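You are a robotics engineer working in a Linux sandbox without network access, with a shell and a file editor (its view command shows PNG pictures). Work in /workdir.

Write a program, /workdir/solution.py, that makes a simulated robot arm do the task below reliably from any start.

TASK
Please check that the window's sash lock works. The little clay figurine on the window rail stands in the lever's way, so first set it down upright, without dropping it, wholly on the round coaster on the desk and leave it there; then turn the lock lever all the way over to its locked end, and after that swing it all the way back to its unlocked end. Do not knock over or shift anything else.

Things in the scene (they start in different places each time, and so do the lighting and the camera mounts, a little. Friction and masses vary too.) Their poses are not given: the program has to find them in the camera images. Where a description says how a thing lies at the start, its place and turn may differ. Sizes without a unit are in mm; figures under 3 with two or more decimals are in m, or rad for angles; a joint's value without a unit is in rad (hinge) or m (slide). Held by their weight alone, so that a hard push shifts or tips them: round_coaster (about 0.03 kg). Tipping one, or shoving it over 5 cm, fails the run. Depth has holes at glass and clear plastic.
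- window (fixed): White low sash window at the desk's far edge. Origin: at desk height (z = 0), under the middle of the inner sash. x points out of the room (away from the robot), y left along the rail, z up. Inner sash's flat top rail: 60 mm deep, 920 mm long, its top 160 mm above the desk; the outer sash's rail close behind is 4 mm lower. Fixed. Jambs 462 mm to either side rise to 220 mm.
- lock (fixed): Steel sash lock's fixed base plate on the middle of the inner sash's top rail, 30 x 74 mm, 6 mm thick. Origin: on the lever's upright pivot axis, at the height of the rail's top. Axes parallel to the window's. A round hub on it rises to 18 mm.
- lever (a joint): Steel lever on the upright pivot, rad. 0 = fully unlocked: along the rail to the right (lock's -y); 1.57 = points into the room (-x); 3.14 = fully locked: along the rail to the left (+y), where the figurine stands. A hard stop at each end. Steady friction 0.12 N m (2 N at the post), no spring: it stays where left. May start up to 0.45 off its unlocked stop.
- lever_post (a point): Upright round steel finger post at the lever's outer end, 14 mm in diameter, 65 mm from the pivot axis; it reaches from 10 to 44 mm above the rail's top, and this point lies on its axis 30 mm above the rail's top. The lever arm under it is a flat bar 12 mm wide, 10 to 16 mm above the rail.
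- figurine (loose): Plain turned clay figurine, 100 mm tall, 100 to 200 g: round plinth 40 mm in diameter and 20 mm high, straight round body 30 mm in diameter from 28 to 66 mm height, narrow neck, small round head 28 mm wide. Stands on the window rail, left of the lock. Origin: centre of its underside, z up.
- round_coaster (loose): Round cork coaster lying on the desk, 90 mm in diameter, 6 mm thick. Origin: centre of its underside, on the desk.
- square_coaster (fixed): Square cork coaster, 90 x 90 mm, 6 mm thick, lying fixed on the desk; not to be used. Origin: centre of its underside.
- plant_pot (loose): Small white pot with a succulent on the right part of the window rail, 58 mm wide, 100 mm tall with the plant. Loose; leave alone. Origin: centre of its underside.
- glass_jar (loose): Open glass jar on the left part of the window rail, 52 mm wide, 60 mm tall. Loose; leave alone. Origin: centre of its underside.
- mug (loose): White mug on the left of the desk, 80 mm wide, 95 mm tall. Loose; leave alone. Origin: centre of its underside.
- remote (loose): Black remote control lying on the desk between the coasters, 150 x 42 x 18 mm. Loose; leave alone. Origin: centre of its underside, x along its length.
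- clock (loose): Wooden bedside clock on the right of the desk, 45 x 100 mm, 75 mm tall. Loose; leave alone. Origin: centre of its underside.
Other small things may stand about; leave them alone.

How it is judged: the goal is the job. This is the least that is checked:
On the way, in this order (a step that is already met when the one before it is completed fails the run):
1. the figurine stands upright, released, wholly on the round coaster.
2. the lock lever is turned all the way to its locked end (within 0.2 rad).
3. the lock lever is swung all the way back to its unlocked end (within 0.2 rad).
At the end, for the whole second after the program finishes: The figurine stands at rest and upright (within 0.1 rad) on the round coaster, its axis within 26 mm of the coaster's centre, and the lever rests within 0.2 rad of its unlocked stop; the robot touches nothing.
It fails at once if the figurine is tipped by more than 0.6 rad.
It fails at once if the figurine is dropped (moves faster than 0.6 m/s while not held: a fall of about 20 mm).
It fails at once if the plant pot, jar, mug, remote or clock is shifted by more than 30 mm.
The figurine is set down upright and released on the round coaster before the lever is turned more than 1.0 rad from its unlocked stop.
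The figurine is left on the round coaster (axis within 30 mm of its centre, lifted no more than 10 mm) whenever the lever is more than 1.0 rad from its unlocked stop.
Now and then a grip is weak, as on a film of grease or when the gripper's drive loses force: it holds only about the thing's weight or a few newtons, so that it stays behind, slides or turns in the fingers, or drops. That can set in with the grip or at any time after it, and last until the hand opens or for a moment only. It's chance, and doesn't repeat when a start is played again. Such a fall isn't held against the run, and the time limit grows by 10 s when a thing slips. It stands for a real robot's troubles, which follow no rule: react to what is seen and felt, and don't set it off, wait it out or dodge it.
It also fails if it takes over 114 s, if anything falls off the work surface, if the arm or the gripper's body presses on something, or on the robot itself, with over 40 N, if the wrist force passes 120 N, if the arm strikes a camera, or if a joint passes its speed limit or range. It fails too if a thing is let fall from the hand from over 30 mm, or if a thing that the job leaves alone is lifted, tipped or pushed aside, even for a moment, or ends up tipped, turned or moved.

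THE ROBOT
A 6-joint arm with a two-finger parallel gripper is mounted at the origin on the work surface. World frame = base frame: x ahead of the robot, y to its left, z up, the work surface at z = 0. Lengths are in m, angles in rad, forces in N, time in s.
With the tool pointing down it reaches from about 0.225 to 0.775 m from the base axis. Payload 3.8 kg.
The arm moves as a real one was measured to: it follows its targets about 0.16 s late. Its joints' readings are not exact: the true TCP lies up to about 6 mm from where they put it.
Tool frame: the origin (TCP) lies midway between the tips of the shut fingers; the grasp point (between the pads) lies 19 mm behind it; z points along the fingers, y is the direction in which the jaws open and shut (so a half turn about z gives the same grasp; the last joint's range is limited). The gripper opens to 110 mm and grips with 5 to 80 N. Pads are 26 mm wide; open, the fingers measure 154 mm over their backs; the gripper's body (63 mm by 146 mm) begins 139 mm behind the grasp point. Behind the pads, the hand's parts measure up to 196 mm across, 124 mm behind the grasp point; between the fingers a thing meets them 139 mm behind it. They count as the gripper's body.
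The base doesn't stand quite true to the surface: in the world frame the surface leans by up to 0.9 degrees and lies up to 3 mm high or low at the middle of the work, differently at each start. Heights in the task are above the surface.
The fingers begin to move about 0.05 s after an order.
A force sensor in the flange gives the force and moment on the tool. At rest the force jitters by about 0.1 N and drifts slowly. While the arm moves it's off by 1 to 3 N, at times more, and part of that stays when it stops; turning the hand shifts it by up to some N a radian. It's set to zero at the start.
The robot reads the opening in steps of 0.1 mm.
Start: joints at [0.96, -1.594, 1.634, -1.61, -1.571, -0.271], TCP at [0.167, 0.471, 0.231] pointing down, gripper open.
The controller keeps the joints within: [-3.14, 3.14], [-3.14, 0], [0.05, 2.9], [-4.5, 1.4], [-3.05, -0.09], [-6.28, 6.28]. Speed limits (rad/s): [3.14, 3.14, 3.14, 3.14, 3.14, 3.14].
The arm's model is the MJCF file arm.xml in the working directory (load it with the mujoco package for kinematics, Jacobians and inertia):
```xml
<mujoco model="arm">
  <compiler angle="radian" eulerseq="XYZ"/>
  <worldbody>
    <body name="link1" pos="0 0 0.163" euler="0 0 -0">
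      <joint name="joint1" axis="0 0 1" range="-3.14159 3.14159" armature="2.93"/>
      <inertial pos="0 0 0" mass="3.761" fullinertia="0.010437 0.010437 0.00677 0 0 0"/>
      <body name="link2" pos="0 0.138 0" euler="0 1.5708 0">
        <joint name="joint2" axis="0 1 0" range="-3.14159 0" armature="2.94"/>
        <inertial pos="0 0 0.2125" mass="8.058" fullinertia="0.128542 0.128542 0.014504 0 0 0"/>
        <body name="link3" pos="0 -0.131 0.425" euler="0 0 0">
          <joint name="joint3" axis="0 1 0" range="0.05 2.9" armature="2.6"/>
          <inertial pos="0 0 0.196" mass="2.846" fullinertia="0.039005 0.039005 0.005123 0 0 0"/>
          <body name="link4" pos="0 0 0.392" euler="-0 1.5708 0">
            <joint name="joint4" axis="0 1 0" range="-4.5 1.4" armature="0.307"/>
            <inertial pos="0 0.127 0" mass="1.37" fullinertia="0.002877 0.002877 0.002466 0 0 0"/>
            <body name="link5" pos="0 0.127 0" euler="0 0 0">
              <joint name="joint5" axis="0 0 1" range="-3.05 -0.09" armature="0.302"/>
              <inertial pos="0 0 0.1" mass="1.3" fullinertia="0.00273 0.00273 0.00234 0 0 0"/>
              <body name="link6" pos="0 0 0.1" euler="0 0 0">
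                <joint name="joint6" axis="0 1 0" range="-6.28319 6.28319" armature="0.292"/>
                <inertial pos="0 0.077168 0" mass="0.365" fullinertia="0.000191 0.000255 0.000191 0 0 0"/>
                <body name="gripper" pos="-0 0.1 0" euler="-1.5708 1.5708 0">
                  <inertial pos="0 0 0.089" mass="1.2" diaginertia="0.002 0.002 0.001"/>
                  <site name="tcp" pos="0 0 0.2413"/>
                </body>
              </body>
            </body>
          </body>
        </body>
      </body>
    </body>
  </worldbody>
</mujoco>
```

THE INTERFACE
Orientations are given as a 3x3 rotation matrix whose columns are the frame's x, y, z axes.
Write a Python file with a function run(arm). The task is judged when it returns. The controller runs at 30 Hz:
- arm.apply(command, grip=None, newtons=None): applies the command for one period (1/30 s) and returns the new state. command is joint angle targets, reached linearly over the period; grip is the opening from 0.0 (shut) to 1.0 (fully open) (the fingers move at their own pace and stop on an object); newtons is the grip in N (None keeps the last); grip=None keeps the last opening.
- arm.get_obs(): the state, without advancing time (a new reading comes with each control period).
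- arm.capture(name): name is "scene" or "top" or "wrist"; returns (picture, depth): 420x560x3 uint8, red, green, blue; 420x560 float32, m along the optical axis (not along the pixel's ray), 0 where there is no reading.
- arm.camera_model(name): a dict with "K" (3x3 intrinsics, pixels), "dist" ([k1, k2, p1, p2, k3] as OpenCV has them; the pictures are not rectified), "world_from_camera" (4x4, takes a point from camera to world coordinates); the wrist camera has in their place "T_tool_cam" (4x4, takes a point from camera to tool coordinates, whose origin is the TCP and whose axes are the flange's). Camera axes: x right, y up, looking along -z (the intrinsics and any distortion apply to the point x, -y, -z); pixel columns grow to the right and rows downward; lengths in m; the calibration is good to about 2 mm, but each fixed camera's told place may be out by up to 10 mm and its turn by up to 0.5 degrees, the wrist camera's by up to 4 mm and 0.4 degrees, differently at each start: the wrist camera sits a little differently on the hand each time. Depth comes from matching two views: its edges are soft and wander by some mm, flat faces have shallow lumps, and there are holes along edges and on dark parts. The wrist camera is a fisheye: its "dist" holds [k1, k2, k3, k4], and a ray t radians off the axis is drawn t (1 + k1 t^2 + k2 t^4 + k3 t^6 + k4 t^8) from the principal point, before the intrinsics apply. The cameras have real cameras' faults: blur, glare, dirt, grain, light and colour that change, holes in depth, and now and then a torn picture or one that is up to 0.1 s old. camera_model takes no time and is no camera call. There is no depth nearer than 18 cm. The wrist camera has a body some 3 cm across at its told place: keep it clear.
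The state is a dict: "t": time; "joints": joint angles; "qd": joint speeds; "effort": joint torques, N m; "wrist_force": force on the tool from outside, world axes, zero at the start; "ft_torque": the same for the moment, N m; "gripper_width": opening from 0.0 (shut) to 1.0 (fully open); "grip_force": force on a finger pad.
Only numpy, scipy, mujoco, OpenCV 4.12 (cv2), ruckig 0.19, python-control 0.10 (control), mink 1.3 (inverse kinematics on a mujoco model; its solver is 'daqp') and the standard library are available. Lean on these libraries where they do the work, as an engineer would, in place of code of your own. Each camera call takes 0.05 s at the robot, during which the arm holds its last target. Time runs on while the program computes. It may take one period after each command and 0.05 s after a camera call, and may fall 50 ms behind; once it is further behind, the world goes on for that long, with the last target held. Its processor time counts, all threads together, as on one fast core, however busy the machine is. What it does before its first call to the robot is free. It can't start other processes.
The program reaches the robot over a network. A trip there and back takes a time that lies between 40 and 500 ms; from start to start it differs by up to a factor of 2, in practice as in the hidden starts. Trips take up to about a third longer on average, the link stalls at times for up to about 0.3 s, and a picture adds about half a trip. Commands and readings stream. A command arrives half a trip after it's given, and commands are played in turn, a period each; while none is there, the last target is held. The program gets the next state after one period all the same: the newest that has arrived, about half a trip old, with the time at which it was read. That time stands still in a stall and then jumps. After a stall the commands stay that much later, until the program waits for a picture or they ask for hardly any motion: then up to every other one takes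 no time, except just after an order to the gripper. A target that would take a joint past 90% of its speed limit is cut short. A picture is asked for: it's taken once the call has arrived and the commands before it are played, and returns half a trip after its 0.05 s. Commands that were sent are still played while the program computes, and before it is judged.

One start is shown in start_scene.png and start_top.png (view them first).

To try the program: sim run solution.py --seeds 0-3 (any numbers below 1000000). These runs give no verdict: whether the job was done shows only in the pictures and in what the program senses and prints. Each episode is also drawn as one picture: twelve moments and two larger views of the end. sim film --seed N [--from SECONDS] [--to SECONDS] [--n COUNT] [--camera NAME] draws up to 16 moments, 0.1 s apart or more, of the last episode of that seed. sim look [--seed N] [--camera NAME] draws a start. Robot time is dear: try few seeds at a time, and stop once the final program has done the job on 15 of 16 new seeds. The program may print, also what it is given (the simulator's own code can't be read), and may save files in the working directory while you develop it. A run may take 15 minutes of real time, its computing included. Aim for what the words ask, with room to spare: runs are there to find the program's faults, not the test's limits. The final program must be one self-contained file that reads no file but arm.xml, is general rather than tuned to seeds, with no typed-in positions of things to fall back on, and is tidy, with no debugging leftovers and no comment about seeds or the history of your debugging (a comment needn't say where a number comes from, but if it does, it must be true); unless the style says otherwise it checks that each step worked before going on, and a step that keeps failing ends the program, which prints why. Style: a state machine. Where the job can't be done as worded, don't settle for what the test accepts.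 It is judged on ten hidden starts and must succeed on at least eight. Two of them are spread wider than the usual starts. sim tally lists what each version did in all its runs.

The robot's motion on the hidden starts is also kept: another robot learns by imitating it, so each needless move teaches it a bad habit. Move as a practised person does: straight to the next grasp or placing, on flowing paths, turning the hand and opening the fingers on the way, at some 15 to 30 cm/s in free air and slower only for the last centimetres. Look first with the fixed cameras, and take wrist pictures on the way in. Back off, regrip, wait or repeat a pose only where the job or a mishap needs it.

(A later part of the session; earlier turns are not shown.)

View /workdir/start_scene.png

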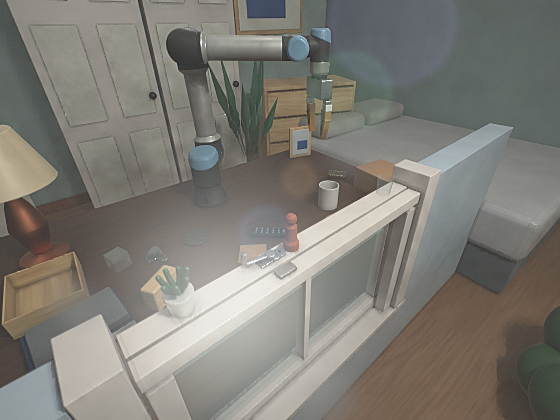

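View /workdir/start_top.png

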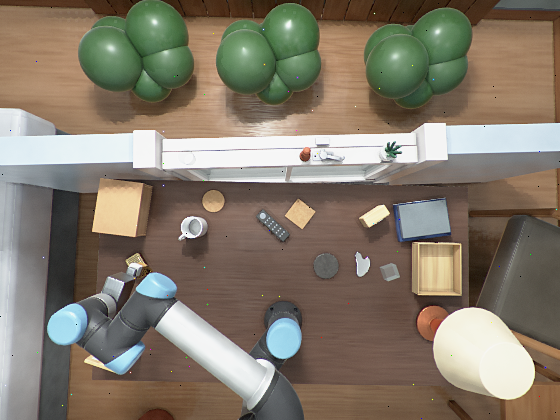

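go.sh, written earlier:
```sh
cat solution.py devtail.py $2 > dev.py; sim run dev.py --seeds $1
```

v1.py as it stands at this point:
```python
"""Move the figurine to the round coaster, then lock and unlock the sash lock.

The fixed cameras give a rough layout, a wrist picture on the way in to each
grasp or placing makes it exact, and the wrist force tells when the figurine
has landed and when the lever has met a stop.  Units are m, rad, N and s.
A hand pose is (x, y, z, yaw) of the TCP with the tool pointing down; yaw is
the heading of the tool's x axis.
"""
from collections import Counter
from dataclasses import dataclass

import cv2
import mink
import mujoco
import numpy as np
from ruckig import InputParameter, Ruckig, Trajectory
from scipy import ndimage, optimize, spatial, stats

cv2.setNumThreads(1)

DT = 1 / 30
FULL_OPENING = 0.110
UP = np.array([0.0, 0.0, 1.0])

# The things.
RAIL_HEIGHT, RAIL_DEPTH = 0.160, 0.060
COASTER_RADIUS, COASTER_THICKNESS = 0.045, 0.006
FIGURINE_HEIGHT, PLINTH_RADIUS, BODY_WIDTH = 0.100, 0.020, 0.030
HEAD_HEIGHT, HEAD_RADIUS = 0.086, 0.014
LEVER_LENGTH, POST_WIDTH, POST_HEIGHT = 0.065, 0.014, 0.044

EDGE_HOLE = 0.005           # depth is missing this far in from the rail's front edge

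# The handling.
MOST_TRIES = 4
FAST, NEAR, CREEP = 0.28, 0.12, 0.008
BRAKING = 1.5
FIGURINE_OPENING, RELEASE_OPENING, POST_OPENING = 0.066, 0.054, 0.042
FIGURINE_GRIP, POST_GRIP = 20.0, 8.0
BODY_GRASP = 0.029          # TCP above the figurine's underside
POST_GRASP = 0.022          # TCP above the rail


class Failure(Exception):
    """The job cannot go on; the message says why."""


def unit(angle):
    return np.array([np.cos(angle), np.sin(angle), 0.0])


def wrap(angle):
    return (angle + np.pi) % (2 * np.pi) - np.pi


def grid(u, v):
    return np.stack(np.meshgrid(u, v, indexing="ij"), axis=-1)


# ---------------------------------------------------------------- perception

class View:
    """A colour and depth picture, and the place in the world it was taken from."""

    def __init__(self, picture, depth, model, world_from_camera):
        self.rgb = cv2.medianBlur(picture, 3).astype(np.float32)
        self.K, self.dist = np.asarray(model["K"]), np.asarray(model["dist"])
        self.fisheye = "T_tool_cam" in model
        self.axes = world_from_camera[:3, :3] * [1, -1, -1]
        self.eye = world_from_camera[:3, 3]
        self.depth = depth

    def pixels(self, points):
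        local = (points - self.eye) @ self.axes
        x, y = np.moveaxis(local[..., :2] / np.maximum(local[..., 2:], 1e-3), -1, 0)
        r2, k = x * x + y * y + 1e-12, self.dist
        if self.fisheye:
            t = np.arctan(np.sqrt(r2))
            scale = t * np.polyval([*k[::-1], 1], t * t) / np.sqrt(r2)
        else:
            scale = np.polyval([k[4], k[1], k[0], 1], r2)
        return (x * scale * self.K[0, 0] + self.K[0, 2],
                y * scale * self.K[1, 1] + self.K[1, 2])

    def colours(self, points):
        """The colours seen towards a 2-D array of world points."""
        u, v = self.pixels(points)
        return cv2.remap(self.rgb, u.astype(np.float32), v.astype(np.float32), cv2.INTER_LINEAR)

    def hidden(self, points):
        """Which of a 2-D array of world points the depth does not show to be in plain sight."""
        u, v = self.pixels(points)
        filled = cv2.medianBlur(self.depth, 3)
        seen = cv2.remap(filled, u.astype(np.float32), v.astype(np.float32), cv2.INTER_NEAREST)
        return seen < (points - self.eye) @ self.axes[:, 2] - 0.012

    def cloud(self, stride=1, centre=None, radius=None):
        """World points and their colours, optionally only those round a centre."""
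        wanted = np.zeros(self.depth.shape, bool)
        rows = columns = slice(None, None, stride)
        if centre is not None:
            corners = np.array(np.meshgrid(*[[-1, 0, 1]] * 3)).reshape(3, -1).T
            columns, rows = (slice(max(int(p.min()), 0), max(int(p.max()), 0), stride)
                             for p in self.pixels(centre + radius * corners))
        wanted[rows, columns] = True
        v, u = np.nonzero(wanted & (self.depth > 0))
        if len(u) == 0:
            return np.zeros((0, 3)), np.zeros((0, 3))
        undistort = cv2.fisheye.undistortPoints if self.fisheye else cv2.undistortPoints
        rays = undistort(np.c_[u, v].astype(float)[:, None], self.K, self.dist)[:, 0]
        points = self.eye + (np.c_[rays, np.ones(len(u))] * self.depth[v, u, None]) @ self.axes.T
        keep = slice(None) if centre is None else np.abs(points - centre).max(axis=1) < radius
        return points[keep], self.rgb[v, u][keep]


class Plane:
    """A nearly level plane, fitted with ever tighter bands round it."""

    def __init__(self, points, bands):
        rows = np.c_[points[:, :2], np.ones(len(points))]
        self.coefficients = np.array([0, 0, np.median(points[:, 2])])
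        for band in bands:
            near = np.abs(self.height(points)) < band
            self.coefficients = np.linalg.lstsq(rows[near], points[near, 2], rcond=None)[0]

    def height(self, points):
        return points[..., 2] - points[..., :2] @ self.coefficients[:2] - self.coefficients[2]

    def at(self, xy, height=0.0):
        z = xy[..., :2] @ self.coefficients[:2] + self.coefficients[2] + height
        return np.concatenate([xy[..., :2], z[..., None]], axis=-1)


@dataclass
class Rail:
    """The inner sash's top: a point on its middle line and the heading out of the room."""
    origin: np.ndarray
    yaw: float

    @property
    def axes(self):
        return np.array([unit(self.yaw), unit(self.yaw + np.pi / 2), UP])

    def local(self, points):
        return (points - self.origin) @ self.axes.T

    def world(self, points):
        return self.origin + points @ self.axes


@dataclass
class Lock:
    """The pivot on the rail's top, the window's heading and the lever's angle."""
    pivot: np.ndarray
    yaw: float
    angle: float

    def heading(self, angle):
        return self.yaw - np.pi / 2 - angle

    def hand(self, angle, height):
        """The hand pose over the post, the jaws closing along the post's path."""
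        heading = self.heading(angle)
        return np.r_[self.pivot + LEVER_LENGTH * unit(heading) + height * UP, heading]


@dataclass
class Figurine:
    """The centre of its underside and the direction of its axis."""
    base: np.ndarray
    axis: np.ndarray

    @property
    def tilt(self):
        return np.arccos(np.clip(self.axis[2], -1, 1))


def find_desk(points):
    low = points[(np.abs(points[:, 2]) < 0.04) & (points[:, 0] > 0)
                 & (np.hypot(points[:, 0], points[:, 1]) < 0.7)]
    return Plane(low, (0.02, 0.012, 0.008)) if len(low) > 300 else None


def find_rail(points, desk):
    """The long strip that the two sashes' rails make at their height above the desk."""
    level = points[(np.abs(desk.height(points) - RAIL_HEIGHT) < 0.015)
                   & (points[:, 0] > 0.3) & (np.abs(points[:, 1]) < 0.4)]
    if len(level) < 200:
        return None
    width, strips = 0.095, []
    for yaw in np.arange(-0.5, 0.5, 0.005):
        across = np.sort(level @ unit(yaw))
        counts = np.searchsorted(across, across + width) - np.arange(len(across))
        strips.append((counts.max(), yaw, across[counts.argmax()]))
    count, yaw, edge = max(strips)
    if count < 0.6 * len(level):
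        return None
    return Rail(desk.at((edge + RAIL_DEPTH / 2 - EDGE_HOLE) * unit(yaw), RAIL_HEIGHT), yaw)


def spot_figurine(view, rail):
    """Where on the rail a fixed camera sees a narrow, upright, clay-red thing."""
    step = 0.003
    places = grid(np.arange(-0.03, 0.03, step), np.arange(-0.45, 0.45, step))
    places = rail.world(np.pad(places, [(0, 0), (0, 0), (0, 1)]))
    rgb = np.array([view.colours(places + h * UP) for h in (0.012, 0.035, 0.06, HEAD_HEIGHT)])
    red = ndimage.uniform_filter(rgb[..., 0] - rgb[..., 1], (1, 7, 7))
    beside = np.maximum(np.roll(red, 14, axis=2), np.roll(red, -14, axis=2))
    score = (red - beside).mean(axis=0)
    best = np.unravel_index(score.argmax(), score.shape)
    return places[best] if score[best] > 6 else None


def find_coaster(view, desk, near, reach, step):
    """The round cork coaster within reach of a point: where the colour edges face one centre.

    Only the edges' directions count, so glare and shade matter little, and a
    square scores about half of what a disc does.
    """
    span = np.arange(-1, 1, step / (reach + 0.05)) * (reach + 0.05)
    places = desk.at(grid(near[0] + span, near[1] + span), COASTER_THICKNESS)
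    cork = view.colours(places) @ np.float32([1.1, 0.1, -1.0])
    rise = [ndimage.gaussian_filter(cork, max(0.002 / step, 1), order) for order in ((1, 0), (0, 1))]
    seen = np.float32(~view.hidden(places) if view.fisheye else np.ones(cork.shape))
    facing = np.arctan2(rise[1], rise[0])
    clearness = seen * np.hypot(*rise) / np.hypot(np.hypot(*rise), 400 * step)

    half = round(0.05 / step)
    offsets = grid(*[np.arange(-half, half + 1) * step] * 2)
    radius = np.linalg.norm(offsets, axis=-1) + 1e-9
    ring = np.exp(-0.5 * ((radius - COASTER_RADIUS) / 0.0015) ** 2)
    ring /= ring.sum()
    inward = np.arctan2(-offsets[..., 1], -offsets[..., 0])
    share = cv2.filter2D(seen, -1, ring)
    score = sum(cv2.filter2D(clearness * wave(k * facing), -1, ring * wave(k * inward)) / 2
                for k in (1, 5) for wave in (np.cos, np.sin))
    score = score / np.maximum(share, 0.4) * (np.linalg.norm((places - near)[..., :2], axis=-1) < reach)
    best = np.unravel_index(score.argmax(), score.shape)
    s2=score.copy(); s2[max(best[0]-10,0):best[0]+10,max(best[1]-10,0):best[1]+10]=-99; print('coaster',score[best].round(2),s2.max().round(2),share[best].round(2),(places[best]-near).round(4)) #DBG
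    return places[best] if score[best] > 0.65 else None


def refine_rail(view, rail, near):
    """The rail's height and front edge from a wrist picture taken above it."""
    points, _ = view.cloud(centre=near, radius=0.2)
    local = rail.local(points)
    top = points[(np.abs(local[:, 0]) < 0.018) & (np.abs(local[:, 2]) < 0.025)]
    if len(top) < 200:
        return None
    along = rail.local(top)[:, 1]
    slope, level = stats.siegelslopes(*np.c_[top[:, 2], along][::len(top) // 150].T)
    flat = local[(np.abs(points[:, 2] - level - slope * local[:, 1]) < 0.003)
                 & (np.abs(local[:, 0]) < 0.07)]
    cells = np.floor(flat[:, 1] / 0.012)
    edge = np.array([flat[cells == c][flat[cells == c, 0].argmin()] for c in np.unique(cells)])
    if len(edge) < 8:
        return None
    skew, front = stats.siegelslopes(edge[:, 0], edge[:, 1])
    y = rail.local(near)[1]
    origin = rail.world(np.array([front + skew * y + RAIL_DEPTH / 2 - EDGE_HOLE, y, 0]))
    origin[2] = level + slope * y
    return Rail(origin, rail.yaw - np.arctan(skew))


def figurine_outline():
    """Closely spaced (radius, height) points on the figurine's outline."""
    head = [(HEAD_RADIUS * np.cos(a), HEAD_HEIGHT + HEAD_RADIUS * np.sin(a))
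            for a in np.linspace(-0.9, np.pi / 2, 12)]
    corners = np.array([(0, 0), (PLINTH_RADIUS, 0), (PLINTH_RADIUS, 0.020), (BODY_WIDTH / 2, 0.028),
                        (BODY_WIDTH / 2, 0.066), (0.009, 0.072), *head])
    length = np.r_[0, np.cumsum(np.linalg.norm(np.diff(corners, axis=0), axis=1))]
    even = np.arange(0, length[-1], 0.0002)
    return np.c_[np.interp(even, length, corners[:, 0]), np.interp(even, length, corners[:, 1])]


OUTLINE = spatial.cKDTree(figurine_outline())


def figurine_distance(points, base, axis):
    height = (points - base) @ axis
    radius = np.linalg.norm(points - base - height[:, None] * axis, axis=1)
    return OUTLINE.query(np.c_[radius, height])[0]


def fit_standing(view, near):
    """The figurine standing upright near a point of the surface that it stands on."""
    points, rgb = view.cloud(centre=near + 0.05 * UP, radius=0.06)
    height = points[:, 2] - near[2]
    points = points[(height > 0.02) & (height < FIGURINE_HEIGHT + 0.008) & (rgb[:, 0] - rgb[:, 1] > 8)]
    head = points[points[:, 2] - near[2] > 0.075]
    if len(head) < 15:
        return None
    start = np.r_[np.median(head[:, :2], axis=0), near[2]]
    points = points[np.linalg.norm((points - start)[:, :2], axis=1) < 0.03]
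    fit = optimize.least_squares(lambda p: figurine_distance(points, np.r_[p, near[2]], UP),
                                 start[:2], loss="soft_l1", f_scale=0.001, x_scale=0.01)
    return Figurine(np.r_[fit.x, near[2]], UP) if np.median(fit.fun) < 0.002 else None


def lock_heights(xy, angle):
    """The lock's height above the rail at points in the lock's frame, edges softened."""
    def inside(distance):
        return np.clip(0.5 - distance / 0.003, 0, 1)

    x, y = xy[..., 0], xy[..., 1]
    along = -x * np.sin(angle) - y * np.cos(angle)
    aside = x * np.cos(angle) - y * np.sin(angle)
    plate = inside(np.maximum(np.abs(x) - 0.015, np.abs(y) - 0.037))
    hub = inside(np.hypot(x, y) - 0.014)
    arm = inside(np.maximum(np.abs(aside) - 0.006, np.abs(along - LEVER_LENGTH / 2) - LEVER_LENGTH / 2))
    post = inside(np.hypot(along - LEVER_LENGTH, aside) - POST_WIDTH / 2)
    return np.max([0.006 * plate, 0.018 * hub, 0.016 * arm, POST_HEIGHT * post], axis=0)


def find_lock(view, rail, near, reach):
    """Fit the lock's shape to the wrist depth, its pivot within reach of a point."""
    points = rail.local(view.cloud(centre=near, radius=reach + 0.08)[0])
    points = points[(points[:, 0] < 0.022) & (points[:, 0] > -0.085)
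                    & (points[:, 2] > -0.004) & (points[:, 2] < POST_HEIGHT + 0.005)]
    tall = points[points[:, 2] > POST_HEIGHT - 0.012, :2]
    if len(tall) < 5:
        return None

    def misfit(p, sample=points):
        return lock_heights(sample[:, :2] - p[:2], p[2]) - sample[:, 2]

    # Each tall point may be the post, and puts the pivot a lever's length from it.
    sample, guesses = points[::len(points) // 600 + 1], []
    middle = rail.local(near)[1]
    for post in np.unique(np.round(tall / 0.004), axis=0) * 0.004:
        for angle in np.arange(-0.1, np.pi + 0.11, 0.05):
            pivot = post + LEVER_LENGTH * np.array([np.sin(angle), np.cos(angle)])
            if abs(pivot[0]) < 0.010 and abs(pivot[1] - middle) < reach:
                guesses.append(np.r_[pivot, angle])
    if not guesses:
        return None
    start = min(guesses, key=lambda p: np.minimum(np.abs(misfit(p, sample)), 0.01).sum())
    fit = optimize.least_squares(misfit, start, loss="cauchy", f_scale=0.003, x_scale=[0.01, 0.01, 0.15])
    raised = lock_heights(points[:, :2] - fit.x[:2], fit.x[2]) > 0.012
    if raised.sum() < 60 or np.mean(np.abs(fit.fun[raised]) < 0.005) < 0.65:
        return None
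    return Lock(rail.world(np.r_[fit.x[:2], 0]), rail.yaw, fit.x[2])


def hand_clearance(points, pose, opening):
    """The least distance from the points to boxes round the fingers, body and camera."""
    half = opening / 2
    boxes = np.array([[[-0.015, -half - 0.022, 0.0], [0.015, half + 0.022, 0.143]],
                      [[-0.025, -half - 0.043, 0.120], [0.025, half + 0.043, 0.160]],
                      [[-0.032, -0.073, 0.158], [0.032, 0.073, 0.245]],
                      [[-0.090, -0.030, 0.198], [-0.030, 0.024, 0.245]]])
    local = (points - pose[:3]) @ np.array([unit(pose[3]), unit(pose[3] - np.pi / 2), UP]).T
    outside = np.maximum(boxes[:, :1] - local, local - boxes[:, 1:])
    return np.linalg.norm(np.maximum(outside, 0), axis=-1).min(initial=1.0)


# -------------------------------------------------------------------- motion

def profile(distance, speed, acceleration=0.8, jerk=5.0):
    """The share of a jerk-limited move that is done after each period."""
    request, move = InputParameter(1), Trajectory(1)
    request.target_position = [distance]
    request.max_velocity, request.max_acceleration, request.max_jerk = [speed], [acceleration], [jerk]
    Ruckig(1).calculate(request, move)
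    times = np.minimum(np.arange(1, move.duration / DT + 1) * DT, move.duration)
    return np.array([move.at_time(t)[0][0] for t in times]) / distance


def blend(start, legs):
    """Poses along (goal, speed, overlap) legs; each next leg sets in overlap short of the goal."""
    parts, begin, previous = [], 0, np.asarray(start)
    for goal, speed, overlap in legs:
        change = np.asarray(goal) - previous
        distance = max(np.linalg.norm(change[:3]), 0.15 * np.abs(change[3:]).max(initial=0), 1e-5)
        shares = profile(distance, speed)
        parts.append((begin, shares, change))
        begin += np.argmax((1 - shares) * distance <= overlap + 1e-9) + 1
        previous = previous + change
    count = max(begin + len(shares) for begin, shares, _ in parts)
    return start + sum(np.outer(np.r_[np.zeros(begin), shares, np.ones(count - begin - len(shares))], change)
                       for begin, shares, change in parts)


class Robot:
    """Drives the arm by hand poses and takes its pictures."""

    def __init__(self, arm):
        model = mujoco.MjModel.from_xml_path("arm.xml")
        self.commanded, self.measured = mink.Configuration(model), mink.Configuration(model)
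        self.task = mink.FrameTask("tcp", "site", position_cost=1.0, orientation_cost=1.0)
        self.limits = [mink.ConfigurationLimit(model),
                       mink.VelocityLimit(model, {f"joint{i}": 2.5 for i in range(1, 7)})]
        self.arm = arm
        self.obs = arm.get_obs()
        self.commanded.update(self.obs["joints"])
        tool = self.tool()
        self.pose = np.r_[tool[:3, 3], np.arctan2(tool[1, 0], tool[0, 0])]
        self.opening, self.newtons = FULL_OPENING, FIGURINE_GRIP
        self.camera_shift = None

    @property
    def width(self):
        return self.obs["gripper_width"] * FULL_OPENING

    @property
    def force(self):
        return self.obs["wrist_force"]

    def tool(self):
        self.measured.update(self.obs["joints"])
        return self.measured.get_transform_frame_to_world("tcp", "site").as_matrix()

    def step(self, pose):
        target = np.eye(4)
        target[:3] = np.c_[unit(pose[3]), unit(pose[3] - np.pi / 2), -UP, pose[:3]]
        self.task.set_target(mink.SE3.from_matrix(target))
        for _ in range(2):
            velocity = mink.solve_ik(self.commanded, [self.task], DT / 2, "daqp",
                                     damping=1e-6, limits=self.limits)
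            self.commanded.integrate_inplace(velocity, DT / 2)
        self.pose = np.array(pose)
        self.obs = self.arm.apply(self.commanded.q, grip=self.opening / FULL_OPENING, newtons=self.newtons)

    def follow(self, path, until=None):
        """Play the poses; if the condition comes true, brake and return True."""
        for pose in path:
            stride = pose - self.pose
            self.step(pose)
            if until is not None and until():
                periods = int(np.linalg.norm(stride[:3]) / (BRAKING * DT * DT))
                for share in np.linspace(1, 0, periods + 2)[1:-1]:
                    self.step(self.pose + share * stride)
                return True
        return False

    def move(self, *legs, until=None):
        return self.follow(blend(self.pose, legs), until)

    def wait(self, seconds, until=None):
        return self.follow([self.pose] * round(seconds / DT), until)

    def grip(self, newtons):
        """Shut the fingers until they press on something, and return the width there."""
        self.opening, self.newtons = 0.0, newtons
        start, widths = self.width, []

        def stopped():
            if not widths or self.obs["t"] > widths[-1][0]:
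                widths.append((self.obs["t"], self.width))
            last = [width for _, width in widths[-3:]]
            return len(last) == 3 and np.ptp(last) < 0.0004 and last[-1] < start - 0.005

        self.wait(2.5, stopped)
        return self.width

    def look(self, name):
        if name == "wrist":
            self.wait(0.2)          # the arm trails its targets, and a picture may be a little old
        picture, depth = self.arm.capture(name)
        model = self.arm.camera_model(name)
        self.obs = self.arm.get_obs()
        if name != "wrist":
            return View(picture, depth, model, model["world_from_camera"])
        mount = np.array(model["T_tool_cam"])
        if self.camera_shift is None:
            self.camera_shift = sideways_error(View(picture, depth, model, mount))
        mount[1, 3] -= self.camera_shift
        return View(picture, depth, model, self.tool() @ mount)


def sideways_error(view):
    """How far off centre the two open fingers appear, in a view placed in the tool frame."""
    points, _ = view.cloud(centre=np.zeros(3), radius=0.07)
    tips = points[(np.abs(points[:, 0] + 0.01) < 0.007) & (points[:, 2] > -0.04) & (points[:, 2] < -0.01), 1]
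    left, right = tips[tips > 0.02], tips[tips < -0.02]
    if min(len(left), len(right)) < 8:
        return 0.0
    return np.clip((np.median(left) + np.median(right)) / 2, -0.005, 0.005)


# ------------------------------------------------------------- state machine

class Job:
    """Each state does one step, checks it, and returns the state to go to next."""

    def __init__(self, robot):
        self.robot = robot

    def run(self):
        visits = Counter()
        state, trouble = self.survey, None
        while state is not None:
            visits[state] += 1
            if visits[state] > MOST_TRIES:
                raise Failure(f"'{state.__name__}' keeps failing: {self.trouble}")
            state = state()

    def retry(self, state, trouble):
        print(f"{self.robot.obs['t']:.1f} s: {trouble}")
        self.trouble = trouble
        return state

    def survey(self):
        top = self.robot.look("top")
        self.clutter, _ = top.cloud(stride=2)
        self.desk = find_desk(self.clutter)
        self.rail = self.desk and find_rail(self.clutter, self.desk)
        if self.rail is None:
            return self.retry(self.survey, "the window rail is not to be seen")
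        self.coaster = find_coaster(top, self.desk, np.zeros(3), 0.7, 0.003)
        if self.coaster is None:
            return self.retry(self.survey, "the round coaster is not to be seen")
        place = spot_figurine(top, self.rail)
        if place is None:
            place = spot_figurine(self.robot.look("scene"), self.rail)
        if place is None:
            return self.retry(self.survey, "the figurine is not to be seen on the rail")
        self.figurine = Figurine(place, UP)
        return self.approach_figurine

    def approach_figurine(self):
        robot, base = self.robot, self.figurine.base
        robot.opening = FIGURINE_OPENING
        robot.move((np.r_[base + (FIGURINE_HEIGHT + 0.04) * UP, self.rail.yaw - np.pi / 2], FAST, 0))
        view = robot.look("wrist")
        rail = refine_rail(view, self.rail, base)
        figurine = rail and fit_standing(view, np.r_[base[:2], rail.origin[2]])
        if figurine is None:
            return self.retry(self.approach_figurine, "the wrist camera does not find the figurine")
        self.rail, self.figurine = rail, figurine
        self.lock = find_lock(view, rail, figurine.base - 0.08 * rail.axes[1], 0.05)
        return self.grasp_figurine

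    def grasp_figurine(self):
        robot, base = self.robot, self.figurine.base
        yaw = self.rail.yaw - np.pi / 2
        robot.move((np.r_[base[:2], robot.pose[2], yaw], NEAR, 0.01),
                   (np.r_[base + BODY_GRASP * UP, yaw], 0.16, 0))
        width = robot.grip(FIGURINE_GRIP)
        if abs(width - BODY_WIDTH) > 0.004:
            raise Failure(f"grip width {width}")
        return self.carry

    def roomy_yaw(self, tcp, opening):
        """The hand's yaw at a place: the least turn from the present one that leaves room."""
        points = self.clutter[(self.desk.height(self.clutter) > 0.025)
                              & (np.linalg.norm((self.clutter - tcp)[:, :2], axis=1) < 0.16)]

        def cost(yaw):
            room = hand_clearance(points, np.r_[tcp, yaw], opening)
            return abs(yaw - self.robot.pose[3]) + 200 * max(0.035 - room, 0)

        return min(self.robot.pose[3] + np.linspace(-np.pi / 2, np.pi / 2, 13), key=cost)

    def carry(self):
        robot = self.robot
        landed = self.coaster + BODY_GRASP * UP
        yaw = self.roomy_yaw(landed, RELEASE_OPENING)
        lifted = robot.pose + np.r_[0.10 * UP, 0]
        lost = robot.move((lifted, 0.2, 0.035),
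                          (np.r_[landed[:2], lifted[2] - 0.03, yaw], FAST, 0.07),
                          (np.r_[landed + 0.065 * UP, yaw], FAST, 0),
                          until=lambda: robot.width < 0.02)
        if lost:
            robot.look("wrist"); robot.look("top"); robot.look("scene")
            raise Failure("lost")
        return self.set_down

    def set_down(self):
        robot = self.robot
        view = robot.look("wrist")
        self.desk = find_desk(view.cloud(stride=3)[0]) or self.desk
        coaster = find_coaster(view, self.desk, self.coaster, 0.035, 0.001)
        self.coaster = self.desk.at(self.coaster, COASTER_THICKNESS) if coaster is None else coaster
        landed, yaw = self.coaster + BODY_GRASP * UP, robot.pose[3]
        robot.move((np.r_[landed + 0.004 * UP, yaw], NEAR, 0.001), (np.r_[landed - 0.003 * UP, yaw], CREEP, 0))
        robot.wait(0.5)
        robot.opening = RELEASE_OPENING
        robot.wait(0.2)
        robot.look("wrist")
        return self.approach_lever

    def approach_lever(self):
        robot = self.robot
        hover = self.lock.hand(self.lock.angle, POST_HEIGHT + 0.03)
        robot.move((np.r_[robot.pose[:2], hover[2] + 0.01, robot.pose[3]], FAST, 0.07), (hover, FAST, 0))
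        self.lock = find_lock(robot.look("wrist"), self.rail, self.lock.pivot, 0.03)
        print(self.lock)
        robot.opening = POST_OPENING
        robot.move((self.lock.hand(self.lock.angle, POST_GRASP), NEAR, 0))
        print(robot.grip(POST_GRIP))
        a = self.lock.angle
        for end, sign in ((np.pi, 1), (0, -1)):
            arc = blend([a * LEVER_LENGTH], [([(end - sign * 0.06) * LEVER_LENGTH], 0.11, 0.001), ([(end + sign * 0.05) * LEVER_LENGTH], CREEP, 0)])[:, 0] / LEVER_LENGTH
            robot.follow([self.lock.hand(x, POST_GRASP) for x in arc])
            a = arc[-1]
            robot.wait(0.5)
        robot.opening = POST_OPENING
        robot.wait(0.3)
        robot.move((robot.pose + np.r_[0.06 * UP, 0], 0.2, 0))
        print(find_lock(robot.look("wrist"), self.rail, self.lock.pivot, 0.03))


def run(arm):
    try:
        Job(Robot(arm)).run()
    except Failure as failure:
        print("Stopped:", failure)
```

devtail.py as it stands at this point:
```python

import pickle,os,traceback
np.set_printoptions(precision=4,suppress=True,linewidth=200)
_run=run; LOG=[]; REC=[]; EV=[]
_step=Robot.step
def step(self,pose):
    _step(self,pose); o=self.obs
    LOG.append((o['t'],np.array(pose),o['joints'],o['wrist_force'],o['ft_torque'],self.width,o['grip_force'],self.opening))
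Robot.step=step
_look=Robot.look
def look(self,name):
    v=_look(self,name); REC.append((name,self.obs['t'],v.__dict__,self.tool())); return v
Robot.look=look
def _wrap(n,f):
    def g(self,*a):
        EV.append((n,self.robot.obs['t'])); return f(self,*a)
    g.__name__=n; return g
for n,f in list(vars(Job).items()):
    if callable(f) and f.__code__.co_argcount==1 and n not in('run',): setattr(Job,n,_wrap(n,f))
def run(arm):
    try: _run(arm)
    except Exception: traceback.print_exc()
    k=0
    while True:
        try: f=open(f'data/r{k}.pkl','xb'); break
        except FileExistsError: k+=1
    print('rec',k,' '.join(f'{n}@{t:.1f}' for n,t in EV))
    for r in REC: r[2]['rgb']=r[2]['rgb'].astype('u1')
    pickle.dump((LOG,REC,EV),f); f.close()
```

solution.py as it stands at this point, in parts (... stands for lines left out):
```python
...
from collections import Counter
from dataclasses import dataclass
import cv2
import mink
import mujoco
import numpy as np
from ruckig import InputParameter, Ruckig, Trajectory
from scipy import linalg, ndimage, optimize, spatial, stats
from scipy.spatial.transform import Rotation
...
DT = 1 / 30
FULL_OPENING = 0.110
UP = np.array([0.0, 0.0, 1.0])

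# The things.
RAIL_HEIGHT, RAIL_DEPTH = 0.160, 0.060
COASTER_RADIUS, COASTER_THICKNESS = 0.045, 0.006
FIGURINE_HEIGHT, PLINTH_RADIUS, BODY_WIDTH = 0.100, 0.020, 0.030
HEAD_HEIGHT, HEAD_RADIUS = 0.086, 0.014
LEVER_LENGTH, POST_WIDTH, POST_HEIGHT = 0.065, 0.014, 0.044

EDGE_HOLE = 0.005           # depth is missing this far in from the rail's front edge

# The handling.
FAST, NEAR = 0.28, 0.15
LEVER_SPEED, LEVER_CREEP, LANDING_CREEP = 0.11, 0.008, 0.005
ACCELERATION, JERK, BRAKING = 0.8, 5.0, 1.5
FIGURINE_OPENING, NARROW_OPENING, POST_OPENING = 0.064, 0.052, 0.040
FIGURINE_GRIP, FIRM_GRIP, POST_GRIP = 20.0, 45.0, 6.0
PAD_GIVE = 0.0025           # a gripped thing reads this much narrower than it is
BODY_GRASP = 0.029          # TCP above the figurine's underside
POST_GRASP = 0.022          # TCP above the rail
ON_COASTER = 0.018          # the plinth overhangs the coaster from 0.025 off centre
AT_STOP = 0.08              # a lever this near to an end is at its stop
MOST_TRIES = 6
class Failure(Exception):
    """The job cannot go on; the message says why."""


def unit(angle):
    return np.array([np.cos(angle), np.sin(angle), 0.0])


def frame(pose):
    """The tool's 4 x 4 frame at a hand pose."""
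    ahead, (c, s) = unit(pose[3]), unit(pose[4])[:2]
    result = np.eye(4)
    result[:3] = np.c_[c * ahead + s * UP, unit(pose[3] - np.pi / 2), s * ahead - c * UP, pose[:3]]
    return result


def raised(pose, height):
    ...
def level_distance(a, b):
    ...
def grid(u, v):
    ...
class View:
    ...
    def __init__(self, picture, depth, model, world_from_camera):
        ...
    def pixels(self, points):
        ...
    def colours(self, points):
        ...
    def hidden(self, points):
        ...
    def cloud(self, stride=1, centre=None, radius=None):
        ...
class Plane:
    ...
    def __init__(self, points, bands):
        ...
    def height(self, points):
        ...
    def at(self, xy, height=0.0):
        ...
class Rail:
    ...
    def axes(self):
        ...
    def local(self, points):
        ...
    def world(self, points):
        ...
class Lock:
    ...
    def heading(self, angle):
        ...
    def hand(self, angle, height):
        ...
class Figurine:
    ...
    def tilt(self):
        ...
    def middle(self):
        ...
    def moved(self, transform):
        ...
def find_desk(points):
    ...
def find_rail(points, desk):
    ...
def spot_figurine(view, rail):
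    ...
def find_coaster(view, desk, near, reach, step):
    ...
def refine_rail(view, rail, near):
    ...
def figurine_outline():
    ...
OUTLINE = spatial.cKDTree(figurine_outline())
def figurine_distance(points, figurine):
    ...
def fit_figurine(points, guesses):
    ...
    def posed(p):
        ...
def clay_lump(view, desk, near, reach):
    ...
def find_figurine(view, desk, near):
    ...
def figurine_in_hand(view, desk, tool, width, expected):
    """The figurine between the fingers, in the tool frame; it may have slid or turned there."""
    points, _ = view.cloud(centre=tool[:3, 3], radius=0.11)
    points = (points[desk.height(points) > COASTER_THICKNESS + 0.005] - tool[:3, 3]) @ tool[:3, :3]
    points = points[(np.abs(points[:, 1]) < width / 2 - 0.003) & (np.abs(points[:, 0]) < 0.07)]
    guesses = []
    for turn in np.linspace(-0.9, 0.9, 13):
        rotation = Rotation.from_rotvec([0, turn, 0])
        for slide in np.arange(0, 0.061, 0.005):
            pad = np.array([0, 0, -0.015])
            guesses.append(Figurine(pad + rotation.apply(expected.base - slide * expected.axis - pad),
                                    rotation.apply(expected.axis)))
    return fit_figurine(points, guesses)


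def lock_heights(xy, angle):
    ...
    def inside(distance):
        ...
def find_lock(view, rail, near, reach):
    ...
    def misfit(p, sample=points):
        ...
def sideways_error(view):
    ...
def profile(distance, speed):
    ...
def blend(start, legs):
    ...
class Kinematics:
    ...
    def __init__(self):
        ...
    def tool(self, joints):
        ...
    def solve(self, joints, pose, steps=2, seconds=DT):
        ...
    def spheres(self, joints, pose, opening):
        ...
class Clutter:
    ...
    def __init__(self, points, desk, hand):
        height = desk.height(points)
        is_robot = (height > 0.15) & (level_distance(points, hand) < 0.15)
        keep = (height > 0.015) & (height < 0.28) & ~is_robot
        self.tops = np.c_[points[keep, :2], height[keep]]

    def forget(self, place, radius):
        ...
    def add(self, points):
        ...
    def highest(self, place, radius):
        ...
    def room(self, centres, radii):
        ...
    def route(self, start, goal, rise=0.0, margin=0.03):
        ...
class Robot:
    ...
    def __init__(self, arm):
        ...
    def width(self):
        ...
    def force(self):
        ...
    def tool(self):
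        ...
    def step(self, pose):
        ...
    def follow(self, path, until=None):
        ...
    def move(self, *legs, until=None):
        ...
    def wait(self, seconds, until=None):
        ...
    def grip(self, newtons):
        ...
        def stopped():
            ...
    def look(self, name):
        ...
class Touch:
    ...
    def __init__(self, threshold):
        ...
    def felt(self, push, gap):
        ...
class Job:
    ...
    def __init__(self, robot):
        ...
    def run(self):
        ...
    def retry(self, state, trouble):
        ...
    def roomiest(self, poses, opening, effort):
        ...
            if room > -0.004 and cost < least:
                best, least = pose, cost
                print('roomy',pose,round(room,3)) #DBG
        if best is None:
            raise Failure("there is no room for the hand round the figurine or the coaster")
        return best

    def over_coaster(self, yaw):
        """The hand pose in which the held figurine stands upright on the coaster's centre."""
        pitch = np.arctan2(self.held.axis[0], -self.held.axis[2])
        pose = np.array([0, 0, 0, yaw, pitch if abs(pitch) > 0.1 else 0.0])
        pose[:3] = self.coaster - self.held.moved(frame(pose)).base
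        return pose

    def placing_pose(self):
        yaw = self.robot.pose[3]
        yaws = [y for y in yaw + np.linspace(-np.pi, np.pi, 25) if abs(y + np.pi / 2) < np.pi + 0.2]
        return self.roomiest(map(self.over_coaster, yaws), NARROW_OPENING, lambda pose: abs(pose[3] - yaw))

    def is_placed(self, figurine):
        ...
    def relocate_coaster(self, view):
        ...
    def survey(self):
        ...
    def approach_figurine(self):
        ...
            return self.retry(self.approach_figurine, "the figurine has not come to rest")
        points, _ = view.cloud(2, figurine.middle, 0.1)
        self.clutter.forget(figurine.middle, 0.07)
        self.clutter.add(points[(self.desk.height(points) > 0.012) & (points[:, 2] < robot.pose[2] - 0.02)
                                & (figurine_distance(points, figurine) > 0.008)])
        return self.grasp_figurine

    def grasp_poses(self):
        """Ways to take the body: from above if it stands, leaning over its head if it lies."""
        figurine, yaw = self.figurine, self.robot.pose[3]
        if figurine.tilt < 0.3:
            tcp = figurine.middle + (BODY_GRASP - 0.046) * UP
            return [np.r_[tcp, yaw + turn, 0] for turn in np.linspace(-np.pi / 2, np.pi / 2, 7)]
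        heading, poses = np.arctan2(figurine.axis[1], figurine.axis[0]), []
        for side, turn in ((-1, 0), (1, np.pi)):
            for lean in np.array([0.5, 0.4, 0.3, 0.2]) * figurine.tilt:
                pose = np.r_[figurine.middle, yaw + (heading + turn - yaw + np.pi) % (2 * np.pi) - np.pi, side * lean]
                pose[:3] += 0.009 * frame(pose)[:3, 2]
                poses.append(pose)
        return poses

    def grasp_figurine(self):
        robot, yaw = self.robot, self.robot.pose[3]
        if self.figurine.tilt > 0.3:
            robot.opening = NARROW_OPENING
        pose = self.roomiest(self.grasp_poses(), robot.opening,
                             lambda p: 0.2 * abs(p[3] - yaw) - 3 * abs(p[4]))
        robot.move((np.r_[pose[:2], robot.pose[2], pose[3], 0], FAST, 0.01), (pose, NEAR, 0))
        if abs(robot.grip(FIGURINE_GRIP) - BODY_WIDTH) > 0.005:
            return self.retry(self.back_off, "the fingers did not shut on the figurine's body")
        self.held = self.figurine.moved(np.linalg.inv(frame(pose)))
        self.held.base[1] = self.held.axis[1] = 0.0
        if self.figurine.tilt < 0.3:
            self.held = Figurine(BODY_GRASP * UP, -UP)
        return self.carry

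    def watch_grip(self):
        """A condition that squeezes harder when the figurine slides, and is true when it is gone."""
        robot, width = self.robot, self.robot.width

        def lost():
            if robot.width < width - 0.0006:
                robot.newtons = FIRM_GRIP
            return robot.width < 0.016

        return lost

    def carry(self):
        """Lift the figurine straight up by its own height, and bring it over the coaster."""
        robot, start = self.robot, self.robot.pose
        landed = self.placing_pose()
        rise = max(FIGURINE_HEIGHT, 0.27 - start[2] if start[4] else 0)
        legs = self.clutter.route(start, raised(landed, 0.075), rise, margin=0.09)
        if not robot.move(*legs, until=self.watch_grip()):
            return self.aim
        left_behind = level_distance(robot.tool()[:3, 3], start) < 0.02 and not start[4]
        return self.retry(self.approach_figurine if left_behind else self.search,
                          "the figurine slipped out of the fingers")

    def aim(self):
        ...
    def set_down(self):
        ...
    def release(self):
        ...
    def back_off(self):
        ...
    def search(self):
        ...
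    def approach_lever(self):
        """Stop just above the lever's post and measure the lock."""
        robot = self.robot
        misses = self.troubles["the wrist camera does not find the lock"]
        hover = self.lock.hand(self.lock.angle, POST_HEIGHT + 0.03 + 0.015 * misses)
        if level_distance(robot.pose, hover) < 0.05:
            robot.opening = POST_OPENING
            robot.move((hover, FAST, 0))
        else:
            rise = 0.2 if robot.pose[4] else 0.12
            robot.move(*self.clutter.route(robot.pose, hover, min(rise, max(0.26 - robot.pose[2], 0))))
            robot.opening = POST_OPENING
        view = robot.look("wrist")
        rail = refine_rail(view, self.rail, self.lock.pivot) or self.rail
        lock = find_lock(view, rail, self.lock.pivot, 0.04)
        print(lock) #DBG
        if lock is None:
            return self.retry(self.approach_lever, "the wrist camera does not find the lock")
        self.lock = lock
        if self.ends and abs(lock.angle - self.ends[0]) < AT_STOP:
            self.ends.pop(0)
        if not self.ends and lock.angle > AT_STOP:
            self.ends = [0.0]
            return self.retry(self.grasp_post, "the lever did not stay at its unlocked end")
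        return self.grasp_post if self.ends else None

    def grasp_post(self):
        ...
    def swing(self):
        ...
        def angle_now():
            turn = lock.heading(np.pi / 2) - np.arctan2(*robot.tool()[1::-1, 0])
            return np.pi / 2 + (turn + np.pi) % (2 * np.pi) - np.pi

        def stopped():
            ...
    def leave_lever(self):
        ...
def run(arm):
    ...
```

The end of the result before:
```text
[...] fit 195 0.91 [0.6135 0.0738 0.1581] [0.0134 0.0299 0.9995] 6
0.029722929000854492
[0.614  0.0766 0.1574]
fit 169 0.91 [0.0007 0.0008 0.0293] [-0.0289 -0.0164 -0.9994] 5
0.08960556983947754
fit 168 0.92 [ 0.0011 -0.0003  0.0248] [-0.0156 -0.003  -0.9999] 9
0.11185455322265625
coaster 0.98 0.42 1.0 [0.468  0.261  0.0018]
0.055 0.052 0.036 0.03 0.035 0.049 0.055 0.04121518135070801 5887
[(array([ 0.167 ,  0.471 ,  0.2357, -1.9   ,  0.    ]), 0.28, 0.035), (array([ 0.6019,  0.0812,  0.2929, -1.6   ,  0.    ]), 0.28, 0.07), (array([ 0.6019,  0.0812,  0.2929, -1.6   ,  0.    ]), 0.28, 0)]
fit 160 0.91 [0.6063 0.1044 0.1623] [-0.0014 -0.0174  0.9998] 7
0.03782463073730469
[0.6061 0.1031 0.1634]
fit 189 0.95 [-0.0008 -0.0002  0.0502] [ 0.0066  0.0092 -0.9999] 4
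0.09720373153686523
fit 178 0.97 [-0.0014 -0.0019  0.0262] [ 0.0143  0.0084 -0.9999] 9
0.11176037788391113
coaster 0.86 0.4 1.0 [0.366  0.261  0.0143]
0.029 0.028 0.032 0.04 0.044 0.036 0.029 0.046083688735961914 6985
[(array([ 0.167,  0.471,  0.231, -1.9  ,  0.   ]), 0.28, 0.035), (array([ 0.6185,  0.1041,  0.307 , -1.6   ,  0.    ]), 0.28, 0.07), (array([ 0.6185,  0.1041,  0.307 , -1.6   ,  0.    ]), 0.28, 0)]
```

```bash
cd /workdir; python - <<'E'
s=open('solution.py').read()
def rep(a,b):
    global s
    assert a in s,a
    s=s.replace(a,b)
rep("FIGURINE_OPENING, NARROW_OPENING, POST_OPENING = 0.064, 0.052, 0.040","FIGURINE_OPENING, NARROW_OPENING = 0.064, 0.052")
rep('''            robot.opening = POST_OPENING
            robot.move((hover, FAST, 0))
        else:
            rise = 0.2 if robot.pose[4] else 0.12
            robot.move(*self.clutter.route(robot.pose, hover, min(rise, max(0.26 - robot.pose[2], 0))))
            robot.opening = POST_OPENING
''','''            robot.move((hover, FAST, 0))
        else:
            rise = min(0.22 if robot.pose[4] else 0.12, max(0.26 - robot.pose[2], 0))
            robot.move(*self.clutter.route(robot.pose, hover, rise))
''')
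rep("POST_OPENING","NARROW_OPENING")
rep("raised(landed, 0.075)","raised(landed, 0.05)")
rep("keep = (height > 0.015)","keep = (height > 0.02)")
rep("np.arange(0, 0.061, 0.005)","np.arange(-0.01, 0.065, 0.007)")
a=s.index("    def grasp_poses"); b=s.index("    def watch_grip")
s=s[:a]+'''    def grasp_figurine(self):
        robot, pose = self.robot, self.grasp_pose()
        if pose[4]:
            robot.opening = NARROW_OPENING
        robot.move((np.r_[pose[:2], robot.pose[2], pose[3], 0], FAST, 0.01), (pose, NEAR, 0))
        if abs(robot.grip(FIGURINE_GRIP) - BODY_WIDTH) > 0.005:
            return self.retry(self.back_off, "the fingers did not shut on the figurine's body")
        self.held = Figurine(BODY_GRASP * UP, -UP)
        if pose[4]:
            self.held = self.figurine.moved(np.linalg.inv(frame(pose)))
        return self.carry

'''+s[b:]
a=s.index("    def over_coaster")
s=s[:a]+'''    def grasp_pose(self):
        """How to take the body: from above if it stands, leaning over its head if it lies."""
        figurine, yaw = self.figurine, self.robot.pose[3]
        if figurine.tilt < 0.3:
            tcp = figurine.middle + (BODY_GRASP - FIGURINE_MIDDLE) * UP
            if tcp[2] > RAIL_HEIGHT:
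                return np.r_[tcp, yaw, 0]
            poses = [np.r_[tcp, yaw + turn, 0] for turn in np.linspace(-np.pi / 2, np.pi / 2, 7)]
            return self.roomiest(poses, FIGURINE_OPENING, lambda pose: abs(pose[3] - yaw))
        heading, poses = np.arctan2(figurine.axis[1], figurine.axis[0]), []
        for side, turn in ((-1, 0), (1, np.pi)):
            for lean in np.array([0.5, 0.4, 0.3, 0.2]) * figurine.tilt:
                pose = np.r_[figurine.middle, yaw + wrap(heading + turn - yaw), side * lean]
                pose[:3] += 0.009 * frame(pose)[:3, 2]
                poses.append(pose)
        return self.roomiest(poses, NARROW_OPENING, lambda pose: 0.2 * abs(pose[3] - yaw) - 3 * abs(pose[4]))

'''+s[a:]
rep("def frame(pose)","def wrap(angle):\n    return (angle + np.pi) % (2 * np.pi) - np.pi\n\n\ndef frame(pose)")
rep('''            turn = lock.heading(np.pi / 2) - np.arctan2(*robot.tool()[1::-1, 0])
            return np.pi / 2 + (turn + np.pi) % (2 * np.pi) - np.pi
''','''            x, y = robot.tool()[:2, 0]
            return np.pi / 2 + wrap(lock.heading(np.pi / 2) - np.arctan2(y, x))
''')
rep("0.046","FIGURINE_MIDDLE")
rep("HEAD_HEIGHT, HEAD_RADIUS = 0.086, 0.014","FIGURINE_MIDDLE, HEAD_HEIGHT, HEAD_RADIUS = 0.046, 0.086, 0.014")
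open('solution.py','w').write(s)
E
sed -i "s/n not in('run',)/n not in('run','grasp_pose','placing_pose','watch_grip')/" devtail.py; sh go.sh 2-7
```

```text
seed 2: ran (23.0 s, 0.14 s of it while the program computed)
  peaks (forces smoothed over 0.04 s; joint_speed as a share of its limit): {'wrist_N': 20.28, 'joint_speed': 0.6}
  printed:
    coaster 0.86 0.4 1.0 [0.366  0.261  0.0143]
    fit 153 0.95 [0.6066 0.1046 0.1624] [-0.004  -0.0192  0.9998] 6
    roomy [ 0.366   0.261   0.0433 -1.6308  0.    ] 0.114
    coaster 0.95 0.19 0.63 [-0.0075 -0.0015 -0.0051]
    fit 180 0.92 [-0.     -0.0008  0.0299] [ 0.0029  0.0164 -0.9999] 6
    landed True -0.0008 -0.0025
    fit 190 0.93 [ 0.     -0.0007  0.0278] [ 0.0048  0.0188 -0.9998] 9
    coaster 0.87 0.14 0.58 [0. 0. 0.]
    placed [-0.0002 -0.0001 -0.0004] 0.019369344275789166
    Lock(pivot=array([0.6052, 0.0342, 0.163 ]), yaw=np.float64(-0.061750440482095256), angle=np.float64(0.2798029691428884))
    swing True 0.004 0.012229411764705883
    swing True -0.029 0.012229411764705883
    Lock(pivot=array([0.6058, 0.0341, 0.1635]), yaw=np.float64(-0.06518000953112821), angle=np.float64(0.009187282957385136))
    Done: the figurine stands on the coaster, and the lock was locked and unlocked.
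    rec 4 survey@0.0 approach_figurine@0.0 grasp_figurine@3.5 carry@5.3 aim@7.8 set_down@8.3 release@9.9 approach_lever@10.5 grasp_post@13.5 swing@14.7 swing@17.2 leave_lever@20.2 approach_lever@20.3
seed 3: ran (22.83 s, 0.14 s of it while the program computed)
  peaks (forces smoothed over 0.04 s; joint_speed as a share of its limit): {'wrist_N': 21.95, 'joint_speed': 0.6}
  printed:
    coaster 0.93 0.64 1.0 [ 0.429  -0.216   0.0087]
    fit 144 0.94 [0.5939 0.0101 0.1634] [-0.0126  0.0086  0.9999] 6
    roomy [ 0.429  -0.216   0.0377 -1.5558  0.    ] 0.067
    coaster 0.94 0.21 0.65 [ 0.003   0.006  -0.0023]
    fit 178 0.92 [-0.0001 -0.0011  0.0299] [-0.0031  0.0284 -0.9996] 8
    landed True -0.0014 -0.0033
    fit 183 0.92 [ 0.0002 -0.0006  0.027 ] [-0.0077  0.0387 -0.9992] 4
    coaster 0.86 0.34 0.57 [0. 0. 0.]
    placed [-0.0005 -0.0003 -0.0004] 0.039423531463339816
    Lock(pivot=array([ 0.5944, -0.0472,  0.1645]), yaw=np.float64(0.012806598185757825), angle=np.float64(0.30535305371148946))
    swing True -0.007 0.012229411764705883
    swing True 0.002 0.012095022624434388
    Lock(pivot=array([ 0.5934, -0.0474,  0.1643]), yaw=np.float64(0.010749060662797703), angle=np.float64(0.007493420482869021))
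    Done: the figurine stands on the coaster, and the lock was locked and unlocked.
    rec 3 survey@0.0 approach_figurine@0.0 grasp_figurine@3.8 carry@5.6 aim@8.4 set_down@8.9 release@10.7 approach_lever@11.3 grasp_post@13.8 swing@15.0 swing@17.4 leave_lever@20.0 approach_lever@20.2
seed 4: ran (24.88 s, 0.15 s of it while the program computed)
  peaks (forces smoothed over 0.04 s; joint_speed as a share of its limit): {'wrist_N': 25.12, 'joint_speed': 0.6}
  printed:
    coaster 0.94 0.51 1.0 [ 0.423  -0.27    0.0038]
    fit 155 0.94 [0.6348 0.0325 0.1622] [0.0129 0.0116 0.9998] 6
    roomy [ 0.423  -0.27    0.0328 -1.6358  0.    ] 0.067
    coaster 0.92 0.23 0.58 [ 0.012  -0.0015  0.0073]
    fit 160 0.96 [-0.0002  0.0003  0.031 ] [-0.0204  0.0058 -0.9998] 10
    landed True -0.0022 -0.0047
    fit 171 0.94 [0.0003 0.0003 0.0273] [-0.0202 -0.0036 -0.9998] 6
    coaster 0.83 0.22 0.57 [ 0.      0.0015 -0.    ]
    placed [-0.     -0.002  -0.0009] 0.020510765036721515
    Lock(pivot=array([ 0.6297, -0.0331,  0.1652]), yaw=np.float64(-0.04838676600209259), angle=np.float64(0.3699530020481053))
    swing True 0.019 0.012229411764705883
    swing True -0.015 0.012498190045248868
    Lock(pivot=array([ 0.6285, -0.0333,  0.1633]), yaw=np.float64(-0.058748713798784984), angle=np.float64(-0.003781239453994078))
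    Done: the figurine stands on the coaster, and the lock was locked and unlocked.
    rec 6 survey@0.0 approach_figurine@0.0 grasp_figurine@4.0 carry@5.8 aim@8.8 set_down@9.5 release@11.5 approach_lever@12.3 grasp_post@15.1 swing@16.4 swing@19.0 leave_lever@21.9 approach_lever@22.0
seed 5: ran (24.47 s, 0.14 s of it while the program computed)
  peaks (forces smoothed over 0.04 s; joint_speed as a share of its limit): {'wrist_N': 24.89, 'joint_speed': 0.6}
  printed:
    coaster 0.95 0.48 1.0 [ 0.402  -0.24    0.0015]
    fit 161 0.95 [0.6213 0.0731 0.1601] [ 0.0004 -0.0016  1.    ] 5
    roomy [ 0.402  -0.24    0.0305 -1.6108  0.    ] 0.089
    coaster 0.96 0.32 0.57 [0.006  0.     0.0006]
    fit 178 0.93 [-0.0006  0.0006  0.0306] [-0.0069 -0.0091 -0.9999] 8
    landed True -0.0017 -0.004
    fit 190 0.92 [0.0002 0.     0.0273] [-0.0025  0.0036 -1.    ] 4
    coaster 0.91 0.39 0.54 [0.0015 0.0015 0.    ]
    placed [-0.0009 -0.0023 -0.0007] 0.004358913607535654
    Lock(pivot=array([ 0.6254, -0.0021,  0.1604]), yaw=np.float64(-0.03300602365278292), angle=np.float64(0.3720436744571976))
    swing True -0.017 0.012632579185520363
    swing True 0.001 0.012363800904977375
    Lock(pivot=array([ 0.6239, -0.0019,  0.1603]), yaw=np.float64(-0.03336489707650618), angle=np.float64(0.004956402093277573))
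    Done: the figurine stands on the coaster, and the lock was locked and unlocked.
    rec 5 survey@0.0 approach_figurine@0.0 grasp_figurine@3.9 carry@5.7 aim@8.9 set_down@9.5 release@11.4 approach_lever@12.1 grasp_post@14.9 swing@16.3 swing@18.7 leave_lever@21.5 approach_lever@21.6
seed 6: ran (22.36 s, 0.11 s of it while the program computed)
  peaks (forces smoothed over 0.04 s; joint_speed as a share of its limit): {'wrist_N': 20.89, 'joint_speed': 0.6}
  printed:
    coaster 0.82 0.47 1.0 [0.432  0.204  0.0085]
    fit 151 0.95 [0.6191 0.0743 0.1668] [0.0057 0.0116 0.9999] 6
    roomy [ 0.432   0.204   0.0375 -1.5858  0.    ] 0.084
    coaster 0.89 0.29 0.65 [0.006  0.0075 0.0065]
    fit 170 0.91 [-0.0005  0.0002  0.0311] [-0.0123 -0.0072 -0.9999] 10
    landed True -0.002 -0.0038
    fit 183 0.91 [-0.0005 -0.0001  0.0281] [-0.0081  0.0027 -1.    ] 3
    coaster 0.78 0.21 0.57 [ 0.  0. -0.]
    placed [ 0.0002 -0.0001 -0.0009] 0.008502419962948359
    Lock(pivot=array([0.6174, 0.0158, 0.1698]), yaw=np.float64(-0.008380494120961913), angle=np.float64(0.4177166099006352))
    swing True 0.012 0.012363800904977375
    swing True 0.001 0.012095022624434388
    Lock(pivot=array([0.6164, 0.0173, 0.1681]), yaw=np.float64(-0.019195812821834482), angle=np.float64(0.004193509918226508))
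    Done: the figurine stands on the coaster, and the lock was locked and unlocked.
    rec 7 survey@0.0 approach_figurine@0.0 grasp_figurine@3.6 carry@5.2 aim@7.6 set_down@8.1 release@9.9 approach_lever@10.5 grasp_post@13.2 swing@14.4 swing@16.8 leave_lever@19.5 approach_lever@19.7
seed 7: ran (29.14 s, 0.17 s of it while the program computed)
  peaks (forces smoothed over 0.04 s; joint_speed as a share of its limit): {'wrist_N': 28.24, 'joint_speed': 0.6}
  printed:
    coaster 0.95 0.55 1.0 [0.459  0.222  0.0122]
    fit 148 0.96 [0.6231 0.2003 0.1678] [-0.0016 -0.0047  1.    ] 8
    roomy [ 0.459   0.222   0.0412 -1.6108  0.    ] 0.063
    6.6 s: the figurine slipped out of the fingers
    fit 184 0.97 [0.6264 0.1975 0.1684] [-0.05    0.0347  0.9981] 9
    coaster 0.95 0.06 1.0 [0.0015 0.006  0.0004]
    roomy [ 0.4605  0.228   0.0416 -1.6     0.    ] 0.024
    coaster 0.91 0.21 0.59 [ 0.0015  0.     -0.001 ]
    fit 178 0.9 [-0.0016 -0.0002  0.0306] [-0.0069  0.0132 -0.9999] 6
    landed True 0.0001 -0.0023
    fit 193 0.91 [-0.0013 -0.0002  0.0272] [ 0.0011  0.0205 -0.9998] 4
    coaster 0.8 0.2 0.56 [0. 0. 0.]
    placed [ 0.     -0.0003  0.0011] 0.020575717640099793
    Lock(pivot=array([0.6183, 0.1351, 0.1685]), yaw=np.float64(-0.030378918469191274), angle=np.float64(0.4091395373326409))
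    swing True 0.025 0.011960633484162896
    swing True -0.026 0.011826244343891403
    Lock(pivot=array([0.6188, 0.1348, 0.1677]), yaw=np.float64(-0.03625986949681061), angle=np.float64(0.007541901906003697))
    Done: the figurine stands on the coaster, and the lock was locked and unlocked.
    rec 8 survey@0.0 approach_figurine@0.0 grasp_figurine@3.6 carry@5.4 approach_figurine@6.6 grasp_figurine@8.2 carry@9.9 aim@12.8 set_down@13.6 release@15.1 approach_lever@16.0 grasp_post@19.1 swing@20.5 swing@23.1 leave_lever@26.1 approach_lever@26.2
seed 2 drawn, picture: /workdir/pics/film_25_2.png
seed 3 drawn, picture: /workdir/pics/film_25_3.png
seed 4 drawn, picture: /workdir/pics/film_25_4.png
seed 5 drawn, picture: /workdir/pics/film_25_5.png
seed 6 drawn, picture: /workdir/pics/film_25_6.png
seed 7 drawn, picture: /workdir/pics/film_25_7.png
6 run
```

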